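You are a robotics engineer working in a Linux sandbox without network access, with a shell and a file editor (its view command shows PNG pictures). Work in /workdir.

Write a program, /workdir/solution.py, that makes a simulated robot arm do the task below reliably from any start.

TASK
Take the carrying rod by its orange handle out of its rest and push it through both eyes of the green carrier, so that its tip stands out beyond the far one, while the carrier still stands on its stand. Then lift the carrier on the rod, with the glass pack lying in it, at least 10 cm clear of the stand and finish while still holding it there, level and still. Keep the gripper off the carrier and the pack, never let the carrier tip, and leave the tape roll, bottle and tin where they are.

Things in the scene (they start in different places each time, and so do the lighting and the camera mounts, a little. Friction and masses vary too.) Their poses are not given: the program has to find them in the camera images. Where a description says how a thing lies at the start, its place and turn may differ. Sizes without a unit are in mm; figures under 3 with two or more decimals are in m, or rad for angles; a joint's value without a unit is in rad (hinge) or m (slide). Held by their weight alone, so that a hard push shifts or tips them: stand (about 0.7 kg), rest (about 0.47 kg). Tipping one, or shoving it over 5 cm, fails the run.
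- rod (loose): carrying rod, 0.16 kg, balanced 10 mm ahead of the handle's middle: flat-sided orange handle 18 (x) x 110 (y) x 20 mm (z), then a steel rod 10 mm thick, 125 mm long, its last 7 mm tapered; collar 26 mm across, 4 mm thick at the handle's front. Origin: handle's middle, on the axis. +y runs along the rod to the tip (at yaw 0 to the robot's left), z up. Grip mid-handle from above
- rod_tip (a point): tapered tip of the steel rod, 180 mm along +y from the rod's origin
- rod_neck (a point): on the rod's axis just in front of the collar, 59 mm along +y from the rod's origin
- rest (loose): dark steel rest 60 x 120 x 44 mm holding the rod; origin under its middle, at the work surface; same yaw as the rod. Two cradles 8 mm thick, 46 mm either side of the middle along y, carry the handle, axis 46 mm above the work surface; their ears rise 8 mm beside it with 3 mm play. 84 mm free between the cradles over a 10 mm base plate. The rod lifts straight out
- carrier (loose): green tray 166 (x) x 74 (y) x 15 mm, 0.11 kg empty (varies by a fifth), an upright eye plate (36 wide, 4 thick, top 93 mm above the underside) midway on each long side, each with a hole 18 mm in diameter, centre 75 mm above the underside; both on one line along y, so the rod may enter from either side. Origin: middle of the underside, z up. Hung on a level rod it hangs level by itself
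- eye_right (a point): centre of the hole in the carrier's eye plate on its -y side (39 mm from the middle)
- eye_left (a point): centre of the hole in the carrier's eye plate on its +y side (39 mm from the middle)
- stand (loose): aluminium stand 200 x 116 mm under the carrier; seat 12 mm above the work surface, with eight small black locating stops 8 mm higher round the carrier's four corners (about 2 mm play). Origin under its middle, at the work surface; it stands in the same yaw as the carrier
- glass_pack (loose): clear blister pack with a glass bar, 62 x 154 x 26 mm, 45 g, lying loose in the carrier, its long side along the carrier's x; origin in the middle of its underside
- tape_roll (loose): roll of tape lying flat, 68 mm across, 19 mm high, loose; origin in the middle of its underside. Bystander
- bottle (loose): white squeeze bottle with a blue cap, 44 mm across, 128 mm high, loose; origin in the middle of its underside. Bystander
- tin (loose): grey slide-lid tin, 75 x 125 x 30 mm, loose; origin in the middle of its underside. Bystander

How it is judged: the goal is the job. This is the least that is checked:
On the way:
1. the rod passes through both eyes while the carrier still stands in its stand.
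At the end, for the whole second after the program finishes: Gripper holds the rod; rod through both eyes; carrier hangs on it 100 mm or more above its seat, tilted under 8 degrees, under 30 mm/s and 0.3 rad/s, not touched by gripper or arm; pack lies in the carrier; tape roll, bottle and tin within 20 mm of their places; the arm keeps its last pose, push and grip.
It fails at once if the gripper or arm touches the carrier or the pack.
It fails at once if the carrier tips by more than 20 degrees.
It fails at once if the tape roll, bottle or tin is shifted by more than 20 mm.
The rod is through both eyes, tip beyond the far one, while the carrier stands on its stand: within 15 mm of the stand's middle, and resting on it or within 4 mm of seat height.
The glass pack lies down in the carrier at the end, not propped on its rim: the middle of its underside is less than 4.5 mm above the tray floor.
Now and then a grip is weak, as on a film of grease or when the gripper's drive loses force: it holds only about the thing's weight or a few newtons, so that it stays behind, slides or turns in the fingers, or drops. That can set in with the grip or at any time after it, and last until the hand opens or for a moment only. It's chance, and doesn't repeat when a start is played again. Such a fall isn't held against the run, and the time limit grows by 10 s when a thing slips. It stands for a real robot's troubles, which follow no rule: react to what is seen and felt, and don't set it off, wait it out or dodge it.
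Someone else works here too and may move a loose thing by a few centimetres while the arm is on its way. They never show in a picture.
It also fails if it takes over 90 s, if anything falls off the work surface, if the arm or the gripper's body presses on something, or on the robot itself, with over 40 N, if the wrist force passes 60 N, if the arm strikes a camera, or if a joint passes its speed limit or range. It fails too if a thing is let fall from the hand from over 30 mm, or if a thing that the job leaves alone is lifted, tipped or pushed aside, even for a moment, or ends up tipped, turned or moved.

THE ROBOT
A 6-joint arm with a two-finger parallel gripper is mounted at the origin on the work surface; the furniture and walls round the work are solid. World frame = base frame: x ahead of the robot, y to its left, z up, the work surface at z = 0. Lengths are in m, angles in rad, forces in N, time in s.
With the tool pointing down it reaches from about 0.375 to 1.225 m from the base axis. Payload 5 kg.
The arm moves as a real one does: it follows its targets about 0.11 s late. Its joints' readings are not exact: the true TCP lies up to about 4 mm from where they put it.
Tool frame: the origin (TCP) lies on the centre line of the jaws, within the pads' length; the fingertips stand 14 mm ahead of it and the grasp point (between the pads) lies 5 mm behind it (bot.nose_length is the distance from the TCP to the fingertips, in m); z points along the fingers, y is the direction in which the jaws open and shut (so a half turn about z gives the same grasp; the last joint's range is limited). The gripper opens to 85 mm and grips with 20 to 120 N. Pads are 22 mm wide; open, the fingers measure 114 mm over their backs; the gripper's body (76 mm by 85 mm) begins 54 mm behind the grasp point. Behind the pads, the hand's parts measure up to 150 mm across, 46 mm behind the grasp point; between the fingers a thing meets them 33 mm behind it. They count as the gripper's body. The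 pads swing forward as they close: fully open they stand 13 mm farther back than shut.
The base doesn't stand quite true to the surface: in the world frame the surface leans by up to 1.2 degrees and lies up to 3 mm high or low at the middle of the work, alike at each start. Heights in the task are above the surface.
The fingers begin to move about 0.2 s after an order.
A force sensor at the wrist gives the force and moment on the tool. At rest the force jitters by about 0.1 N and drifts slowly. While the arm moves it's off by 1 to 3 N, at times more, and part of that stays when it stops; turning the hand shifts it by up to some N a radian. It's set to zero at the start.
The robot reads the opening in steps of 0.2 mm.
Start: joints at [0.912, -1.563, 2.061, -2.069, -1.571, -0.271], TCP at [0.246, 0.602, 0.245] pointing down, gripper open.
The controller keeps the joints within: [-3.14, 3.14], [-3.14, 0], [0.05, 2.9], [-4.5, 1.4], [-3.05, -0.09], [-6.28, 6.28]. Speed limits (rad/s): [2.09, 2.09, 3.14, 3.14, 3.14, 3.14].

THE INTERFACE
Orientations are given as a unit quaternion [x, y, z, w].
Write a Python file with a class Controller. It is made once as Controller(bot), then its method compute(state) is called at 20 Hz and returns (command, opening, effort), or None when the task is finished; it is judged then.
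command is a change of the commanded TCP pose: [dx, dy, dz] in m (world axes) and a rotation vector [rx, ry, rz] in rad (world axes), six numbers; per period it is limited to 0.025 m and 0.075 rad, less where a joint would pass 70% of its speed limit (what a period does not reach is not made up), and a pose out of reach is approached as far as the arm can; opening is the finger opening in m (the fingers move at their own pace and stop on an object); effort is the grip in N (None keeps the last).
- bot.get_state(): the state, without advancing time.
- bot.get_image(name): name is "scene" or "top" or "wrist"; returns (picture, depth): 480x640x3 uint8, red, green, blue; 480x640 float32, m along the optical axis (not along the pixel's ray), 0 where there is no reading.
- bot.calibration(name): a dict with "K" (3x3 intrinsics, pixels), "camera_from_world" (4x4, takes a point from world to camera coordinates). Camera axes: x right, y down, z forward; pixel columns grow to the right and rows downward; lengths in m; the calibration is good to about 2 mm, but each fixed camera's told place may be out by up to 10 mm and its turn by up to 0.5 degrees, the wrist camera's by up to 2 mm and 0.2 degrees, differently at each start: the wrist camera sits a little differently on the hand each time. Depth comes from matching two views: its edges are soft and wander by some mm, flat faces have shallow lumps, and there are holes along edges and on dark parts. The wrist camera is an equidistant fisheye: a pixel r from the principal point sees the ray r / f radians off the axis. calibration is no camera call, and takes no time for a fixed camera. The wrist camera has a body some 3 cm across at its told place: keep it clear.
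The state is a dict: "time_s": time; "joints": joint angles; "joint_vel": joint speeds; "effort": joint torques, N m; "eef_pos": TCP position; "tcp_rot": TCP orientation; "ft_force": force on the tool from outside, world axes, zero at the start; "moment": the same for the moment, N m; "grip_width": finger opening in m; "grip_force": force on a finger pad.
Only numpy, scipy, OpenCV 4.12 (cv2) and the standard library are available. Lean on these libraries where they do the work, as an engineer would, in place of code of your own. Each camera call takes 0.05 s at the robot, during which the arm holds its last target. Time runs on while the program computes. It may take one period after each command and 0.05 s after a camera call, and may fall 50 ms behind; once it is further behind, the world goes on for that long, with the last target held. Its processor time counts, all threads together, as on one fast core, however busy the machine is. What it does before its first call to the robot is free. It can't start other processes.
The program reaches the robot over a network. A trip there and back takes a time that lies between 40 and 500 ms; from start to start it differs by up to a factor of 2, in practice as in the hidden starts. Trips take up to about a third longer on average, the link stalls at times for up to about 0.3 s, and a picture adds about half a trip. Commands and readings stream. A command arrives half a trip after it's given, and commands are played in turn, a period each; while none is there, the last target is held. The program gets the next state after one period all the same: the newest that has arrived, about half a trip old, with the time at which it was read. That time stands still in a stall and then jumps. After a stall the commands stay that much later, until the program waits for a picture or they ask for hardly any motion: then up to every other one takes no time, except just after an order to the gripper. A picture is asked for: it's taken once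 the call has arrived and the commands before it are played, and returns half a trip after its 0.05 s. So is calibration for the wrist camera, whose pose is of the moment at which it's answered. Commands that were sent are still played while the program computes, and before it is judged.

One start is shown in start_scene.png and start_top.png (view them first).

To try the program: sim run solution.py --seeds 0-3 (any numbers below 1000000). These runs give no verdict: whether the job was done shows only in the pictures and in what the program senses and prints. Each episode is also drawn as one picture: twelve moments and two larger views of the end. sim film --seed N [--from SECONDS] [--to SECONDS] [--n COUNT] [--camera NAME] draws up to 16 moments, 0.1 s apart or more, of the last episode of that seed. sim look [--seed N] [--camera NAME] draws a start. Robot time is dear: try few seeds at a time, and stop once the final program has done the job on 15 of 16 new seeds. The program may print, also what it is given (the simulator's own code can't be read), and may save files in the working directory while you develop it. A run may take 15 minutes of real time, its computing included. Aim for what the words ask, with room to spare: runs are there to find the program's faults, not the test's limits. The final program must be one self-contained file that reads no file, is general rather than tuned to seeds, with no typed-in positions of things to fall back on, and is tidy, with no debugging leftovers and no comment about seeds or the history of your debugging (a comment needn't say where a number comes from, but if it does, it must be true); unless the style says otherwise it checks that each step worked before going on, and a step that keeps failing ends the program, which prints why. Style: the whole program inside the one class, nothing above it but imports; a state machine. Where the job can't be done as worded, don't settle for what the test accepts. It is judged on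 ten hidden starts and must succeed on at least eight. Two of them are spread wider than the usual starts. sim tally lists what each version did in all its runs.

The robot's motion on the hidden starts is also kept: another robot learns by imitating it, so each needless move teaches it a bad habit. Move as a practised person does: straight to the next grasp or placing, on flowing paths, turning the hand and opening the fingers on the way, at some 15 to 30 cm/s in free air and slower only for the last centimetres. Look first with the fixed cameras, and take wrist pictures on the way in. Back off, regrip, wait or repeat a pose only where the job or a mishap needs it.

View /workdir/start_scene.png

View /workdir/start_top.png

```bash
cd /workdir; ls -la; sim --help; sim run --help; sim film --help; sim look --help; nproc; python3 -c "import matplotlib; print('mpl')"; python3 -V
```

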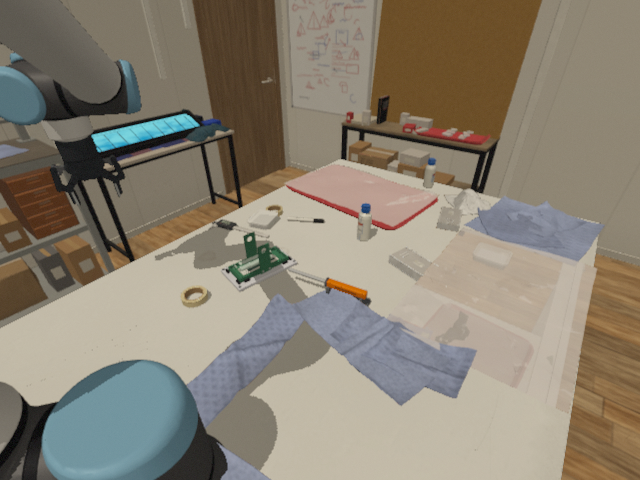

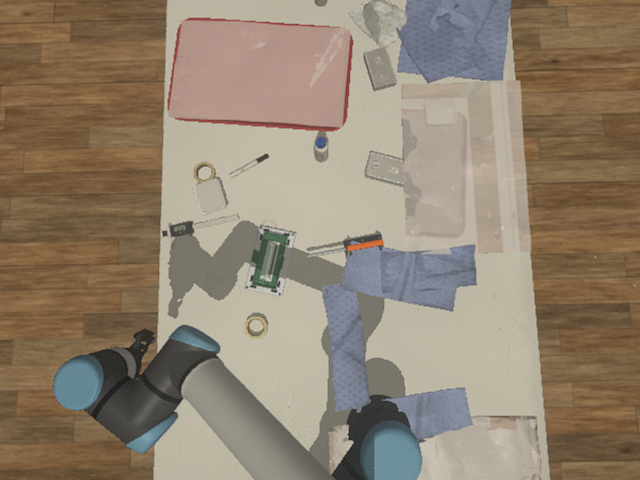

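```text
total 872
drwxr-xr-x  3 agent agent   4096 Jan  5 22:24 .
drwxr-xr-x 23 root  root    4096 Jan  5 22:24 ..
drwxr-xr-x  2 agent agent   4096 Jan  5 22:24 pics
-rw-r--r--  1 agent agent 418371 Jan  1  1970 start_scene.png
-rw-r--r--  1 agent agent 456433 Jan  1  1970 start_top.png
usage: sim [-h] {run,look,film,tally} ...

positional arguments:
  {run,look,film,tally}

options:
  -h, --help            show this help message and exit
usage: sim run [-h] [--seeds SEEDS] [--film] program

positional arguments:
  program

options:
  -h, --help     show this help message and exit
  --seeds SEEDS
  --film
usage: sim film [-h] [--seed SEED] [--from START] [--to STOP] [--n N]
                [--camera CAMERA]

options:
  -h, --help       show this help message and exit
  --seed SEED
  --from START
  --to STOP
  --n N
  --camera CAMERA
usage: sim look [-h] [--seed SEED] [--camera CAMERA]

options:
  -h, --help       show this help message and exit
  --seed SEED
  --camera CAMERA
4
Python 3.13.15
Traceback (most recent call last):
  File "<string>", line 1, in <module>
    import matplotlib; print('mpl')
    ^^^^^^^^^^^^^^^^^
ModuleNotFoundError: No module named 'matplotlib'
```

```bash
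cd /workdir; mkdir -p data; cat > probe0.py <<'E'
import numpy as np, pickle, time, os
class Controller:
    def __init__(s, bot):
        s.bot=bot; s.n=0
    def compute(s, st):
        d={'st':st}
        print(st, s.bot.nose_length)
        for n in ('top','scene','wrist'):
            d[n]=s.bot.get_image(n); print(n, s.bot.get_state()['time_s'])
            d[n+'c']=s.bot.calibration(n); print(n, s.bot.get_state()['time_s'])
            print(d[n+'c']['K'], np.linalg.inv(d[n+'c']['camera_from_world']).round(4), d[n+'c'].keys())
        pickle.dump(d,open('/workdir/data/p0_%d.pkl'%time.time_ns(),'wb'))
        return None
E
time sim run probe0.py --seeds 0-7 > log0; head -90 log0; ls data pics
```

```text
seed 0: ran (3.56 s)
  peaks (forces smoothed over 0.04 s; joint_speed as a share of its limit): {'wrist_N': 0.03, 'joint_speed': 0.0}
  printed:
    {'time_s': 0.0, 'joints': array([ 0.9119935 , -1.56330342,  2.06121215, -2.06879757, -1.5708008 ,
           -0.2710167 ]), 'joint_vel': array([ 7.56191082e-04, -2.64692165e-04, -8.08067113e-04, -9.51506428e-04,
            6.81352132e-05, -2.34731369e-04]), 'effort': array([ 2.45497357e-01, -4.13982263e+01, -4.17491309e+01, -4.15324133e+00,
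            1.48592512e-02,  4.67410026e-03]), 'eef_pos': array([0.24581087, 0.60174026, 0.24534045]), 'tcp_rot': array([ 8.30102357e-01,  5.57611043e-01,  4.46069524e-05, -1.24520926e-05]), 'ft_force': array([0., 0., 0.]), 'moment': array([-6.01590081e-05, -8.46456464e-04,  5.12030318e-04]), 'grip_force': 0.0, 'grip_width': 0.085436} 0.014
    top 0.425
    top 0.425
    [[454.28580323   0.         315.96175475]
     [  0.         454.28580323 235.08102138]
     [  0.           0.           1.        ]] [[-3.0000e-04 -9.8750e-01  1.5740e-01  3.6650e-01]
     [-9.9990e-01 -2.3000e-03 -1.6200e-02  1.9310e-01]
     [ 1.6400e-02 -1.5740e-01 -9.8740e-01  1.3798e+00]
     [ 0.0000e+00  0.0000e+00  0.0000e+00  1.0000e+00]] dict_keys(['K', 'camera_from_world'])
    scene 1.0417
    scene 1.0417
    [[337.00257807   0.         315.21914009]
     [  0.         337.00257807 245.97589306]
     [  0.           0.           1.        ]] [[ 0.6418 -0.4519  0.6196 -0.021 ]
     [-0.7667 -0.3608  0.531  -0.3456]
     [-0.0164 -0.8158 -0.5781  0.6096]
     [ 0.      0.      0.      1.    ]] dict_keys(['K', 'camera_from_world'])
    wrist 1.6833
    wrist 2.0917
    [[371.64829954   0.         313.4087747 ]
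     [  0.         371.64829954 249.24328636]
     [  0.           0.           1.        ]] [[ 9.260e-01 -3.646e-01 -9.740e-02  2.752e-01]
     [-3.774e-01 -8.944e-01 -2.400e-01  6.602e-01]
     [ 4.000e-04  2.590e-01 -9.659e-01  3.734e-01]
     [ 0.000e+00  0.000e+00  0.000e+00  1.000e+00]] dict_keys(['K', 'camera_from_world'])
seed 1: ran (2.68 s)
  peaks (forces smoothed over 0.04 s; joint_speed as a share of its limit): {'wrist_N': 0.03, 'joint_speed': 0.0}
  printed:
    {'time_s': 0.0, 'joints': array([ 0.91200131, -1.56329627,  2.06120126, -2.06880534, -1.57079859,
           -0.27099606]), 'joint_vel': array([-0.00015425,  0.0003771 , -0.00061389, -0.00045836,  0.0026016 ,
            0.00091403]), 'effort': array([ 2.48019905e-01, -4.14134801e+01, -4.17433735e+01, -4.15151381e+00,
            2.77135937e-02,  1.08536526e-02]), 'eef_pos': array([0.24581094, 0.60174933, 0.24534367]), 'tcp_rot': array([ 8.30105935e-01,  5.57605715e-01,  4.97159812e-05, -1.53100217e-05]), 'ft_force': array([0., 0., 0.]), 'moment': array([0.00981091, 0.00654023, 0.00369686]), 'grip_force': 0.0, 'grip_width': 0.085436} 0.014
    top 0.2667
    top 0.2667
    [[454.28580323   0.         315.96175475]
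     [  0.         454.28580323 235.08102138]
     [  0.           0.           1.        ]] [[-0.0191 -0.9909  0.1334  0.3614]
     [-0.9997  0.0167 -0.0184  0.1838]
     [ 0.016  -0.1337 -0.9909  1.3722]
     [ 0.      0.      0.      1.    ]] dict_keys(['K', 'camera_from_world'])
    scene 0.6417
    scene 0.6417
    [[337.00257807   0.         315.21914009]
     [  0.         337.00257807 245.97589306]
     [  0.           0.           1.        ]] [[ 0.6493 -0.4297  0.6275 -0.003 ]
     [-0.7605 -0.3774  0.5284 -0.3261]
     [ 0.0098 -0.8203 -0.5718  0.6083]
     [ 0.      0.      0.      1.    ]] dict_keys(['K', 'camera_from_world'])
    wrist 1.0083
    wrist 1.2667
    [[371.64829954   0.         313.4087747 ]
     [  0.         371.64829954 249.24328636]
     [  0.           0.           1.        ]] [[ 9.260e-01 -3.646e-01 -9.740e-02  2.752e-01]
     [-3.774e-01 -8.944e-01 -2.400e-01  6.602e-01]
     [ 4.000e-04  2.590e-01 -9.659e-01  3.734e-01]
     [ 0.000e+00  0.000e+00  0.000e+00  1.000e+00]] dict_keys(['K', 'camera_from_world'])
seed 2: ran (3.39 s)
  peaks (forces smoothed over 0.04 s; joint_speed as a share of its limit): {'wrist_N': 0.03, 'joint_speed': 0.0}
  printed:
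    {'time_s': 0.0, 'joints': array([ 0.91201181, -1.563296  ,  2.06120628, -2.0687983 , -1.57080708,
           -0.2709898 ]), 'joint_vel': array([-3.18427351e-04, -4.44895698e-04,  1.34760411e-03,  7.14580670e-05,
            1.96366172e-03, -1.20281046e-03]), 'effort': array([ 2.45539146e-01, -4.14237339e+01, -4.17495854e+01, -4.15347322e+00,
            1.59147652e-02, -8.35818269e-03]), 'eef_pos': array([0.24580361, 0.60174678, 0.24533953]), 'tcp_rot': array([ 8.30104753e-01,  5.57607476e-01,  4.52042891e-05, -9.34011091e-06]), 'ft_force': array([0., 0., 0.]), 'moment': array([-0.00015061,  0.00142531,  0.00107482]), 'grip_force': 0.0, 'grip_width': 0.085436} 0.014
    top 0.375
    top 0.375
    [[454.28580323   0.         315.96175475]
     [  0.         454.28580323 235.08102138]
     [  0.           0.           1.        ]] [[-0.0298 -0.9874  0.1553  0.351 ]
     [-0.9995  0.0285 -0.0107  0.1749]
     [ 0.0061 -0.1555 -0.9878  1.4056]
     [ 0.      0.      0.      1.    ]] dict_keys(['K', 'camera_from_world'])
    scene 0.925
    scene 0.925
    [[337.00257807   0.         315.21914009]
     [  0.         337.00257807 245.97589306]
     [  0.           0.           1.        ]] [[ 0.6519 -0.4332  0.6225 -0.0269]
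     [-0.7582 -0.3876  0.5243 -0.3426]
     [ 0.0141 -0.8137 -0.5811  0.6142]
     [ 0.      0.      0.      1.    ]] dict_keys(['K', 'camera_from_world'])
    wrist 1.4667
    wrist 1.8417
    [[371.64829954   0.         313.4087747 ]
     [  0.         371.64829954 249.24328636]
     [  0.           0.           1.        ]] [[ 9.260e-01 -3.646e-01 -9.740e-02  2.752e-01]
data:
p0_1799187896949485038.pkl
p0_1799187897064766900.pkl
p0_1799187897587674429.pkl
p0_1799187897822635349.pkl
p0_1799187904619754418.pkl
p0_1799187904746019886.pkl
p0_1799187905009780739.pkl
p0_1799187905357959888.pkl

pics:

real	0m16.935s
user	0m0.022s
sys	0m0.005s
```

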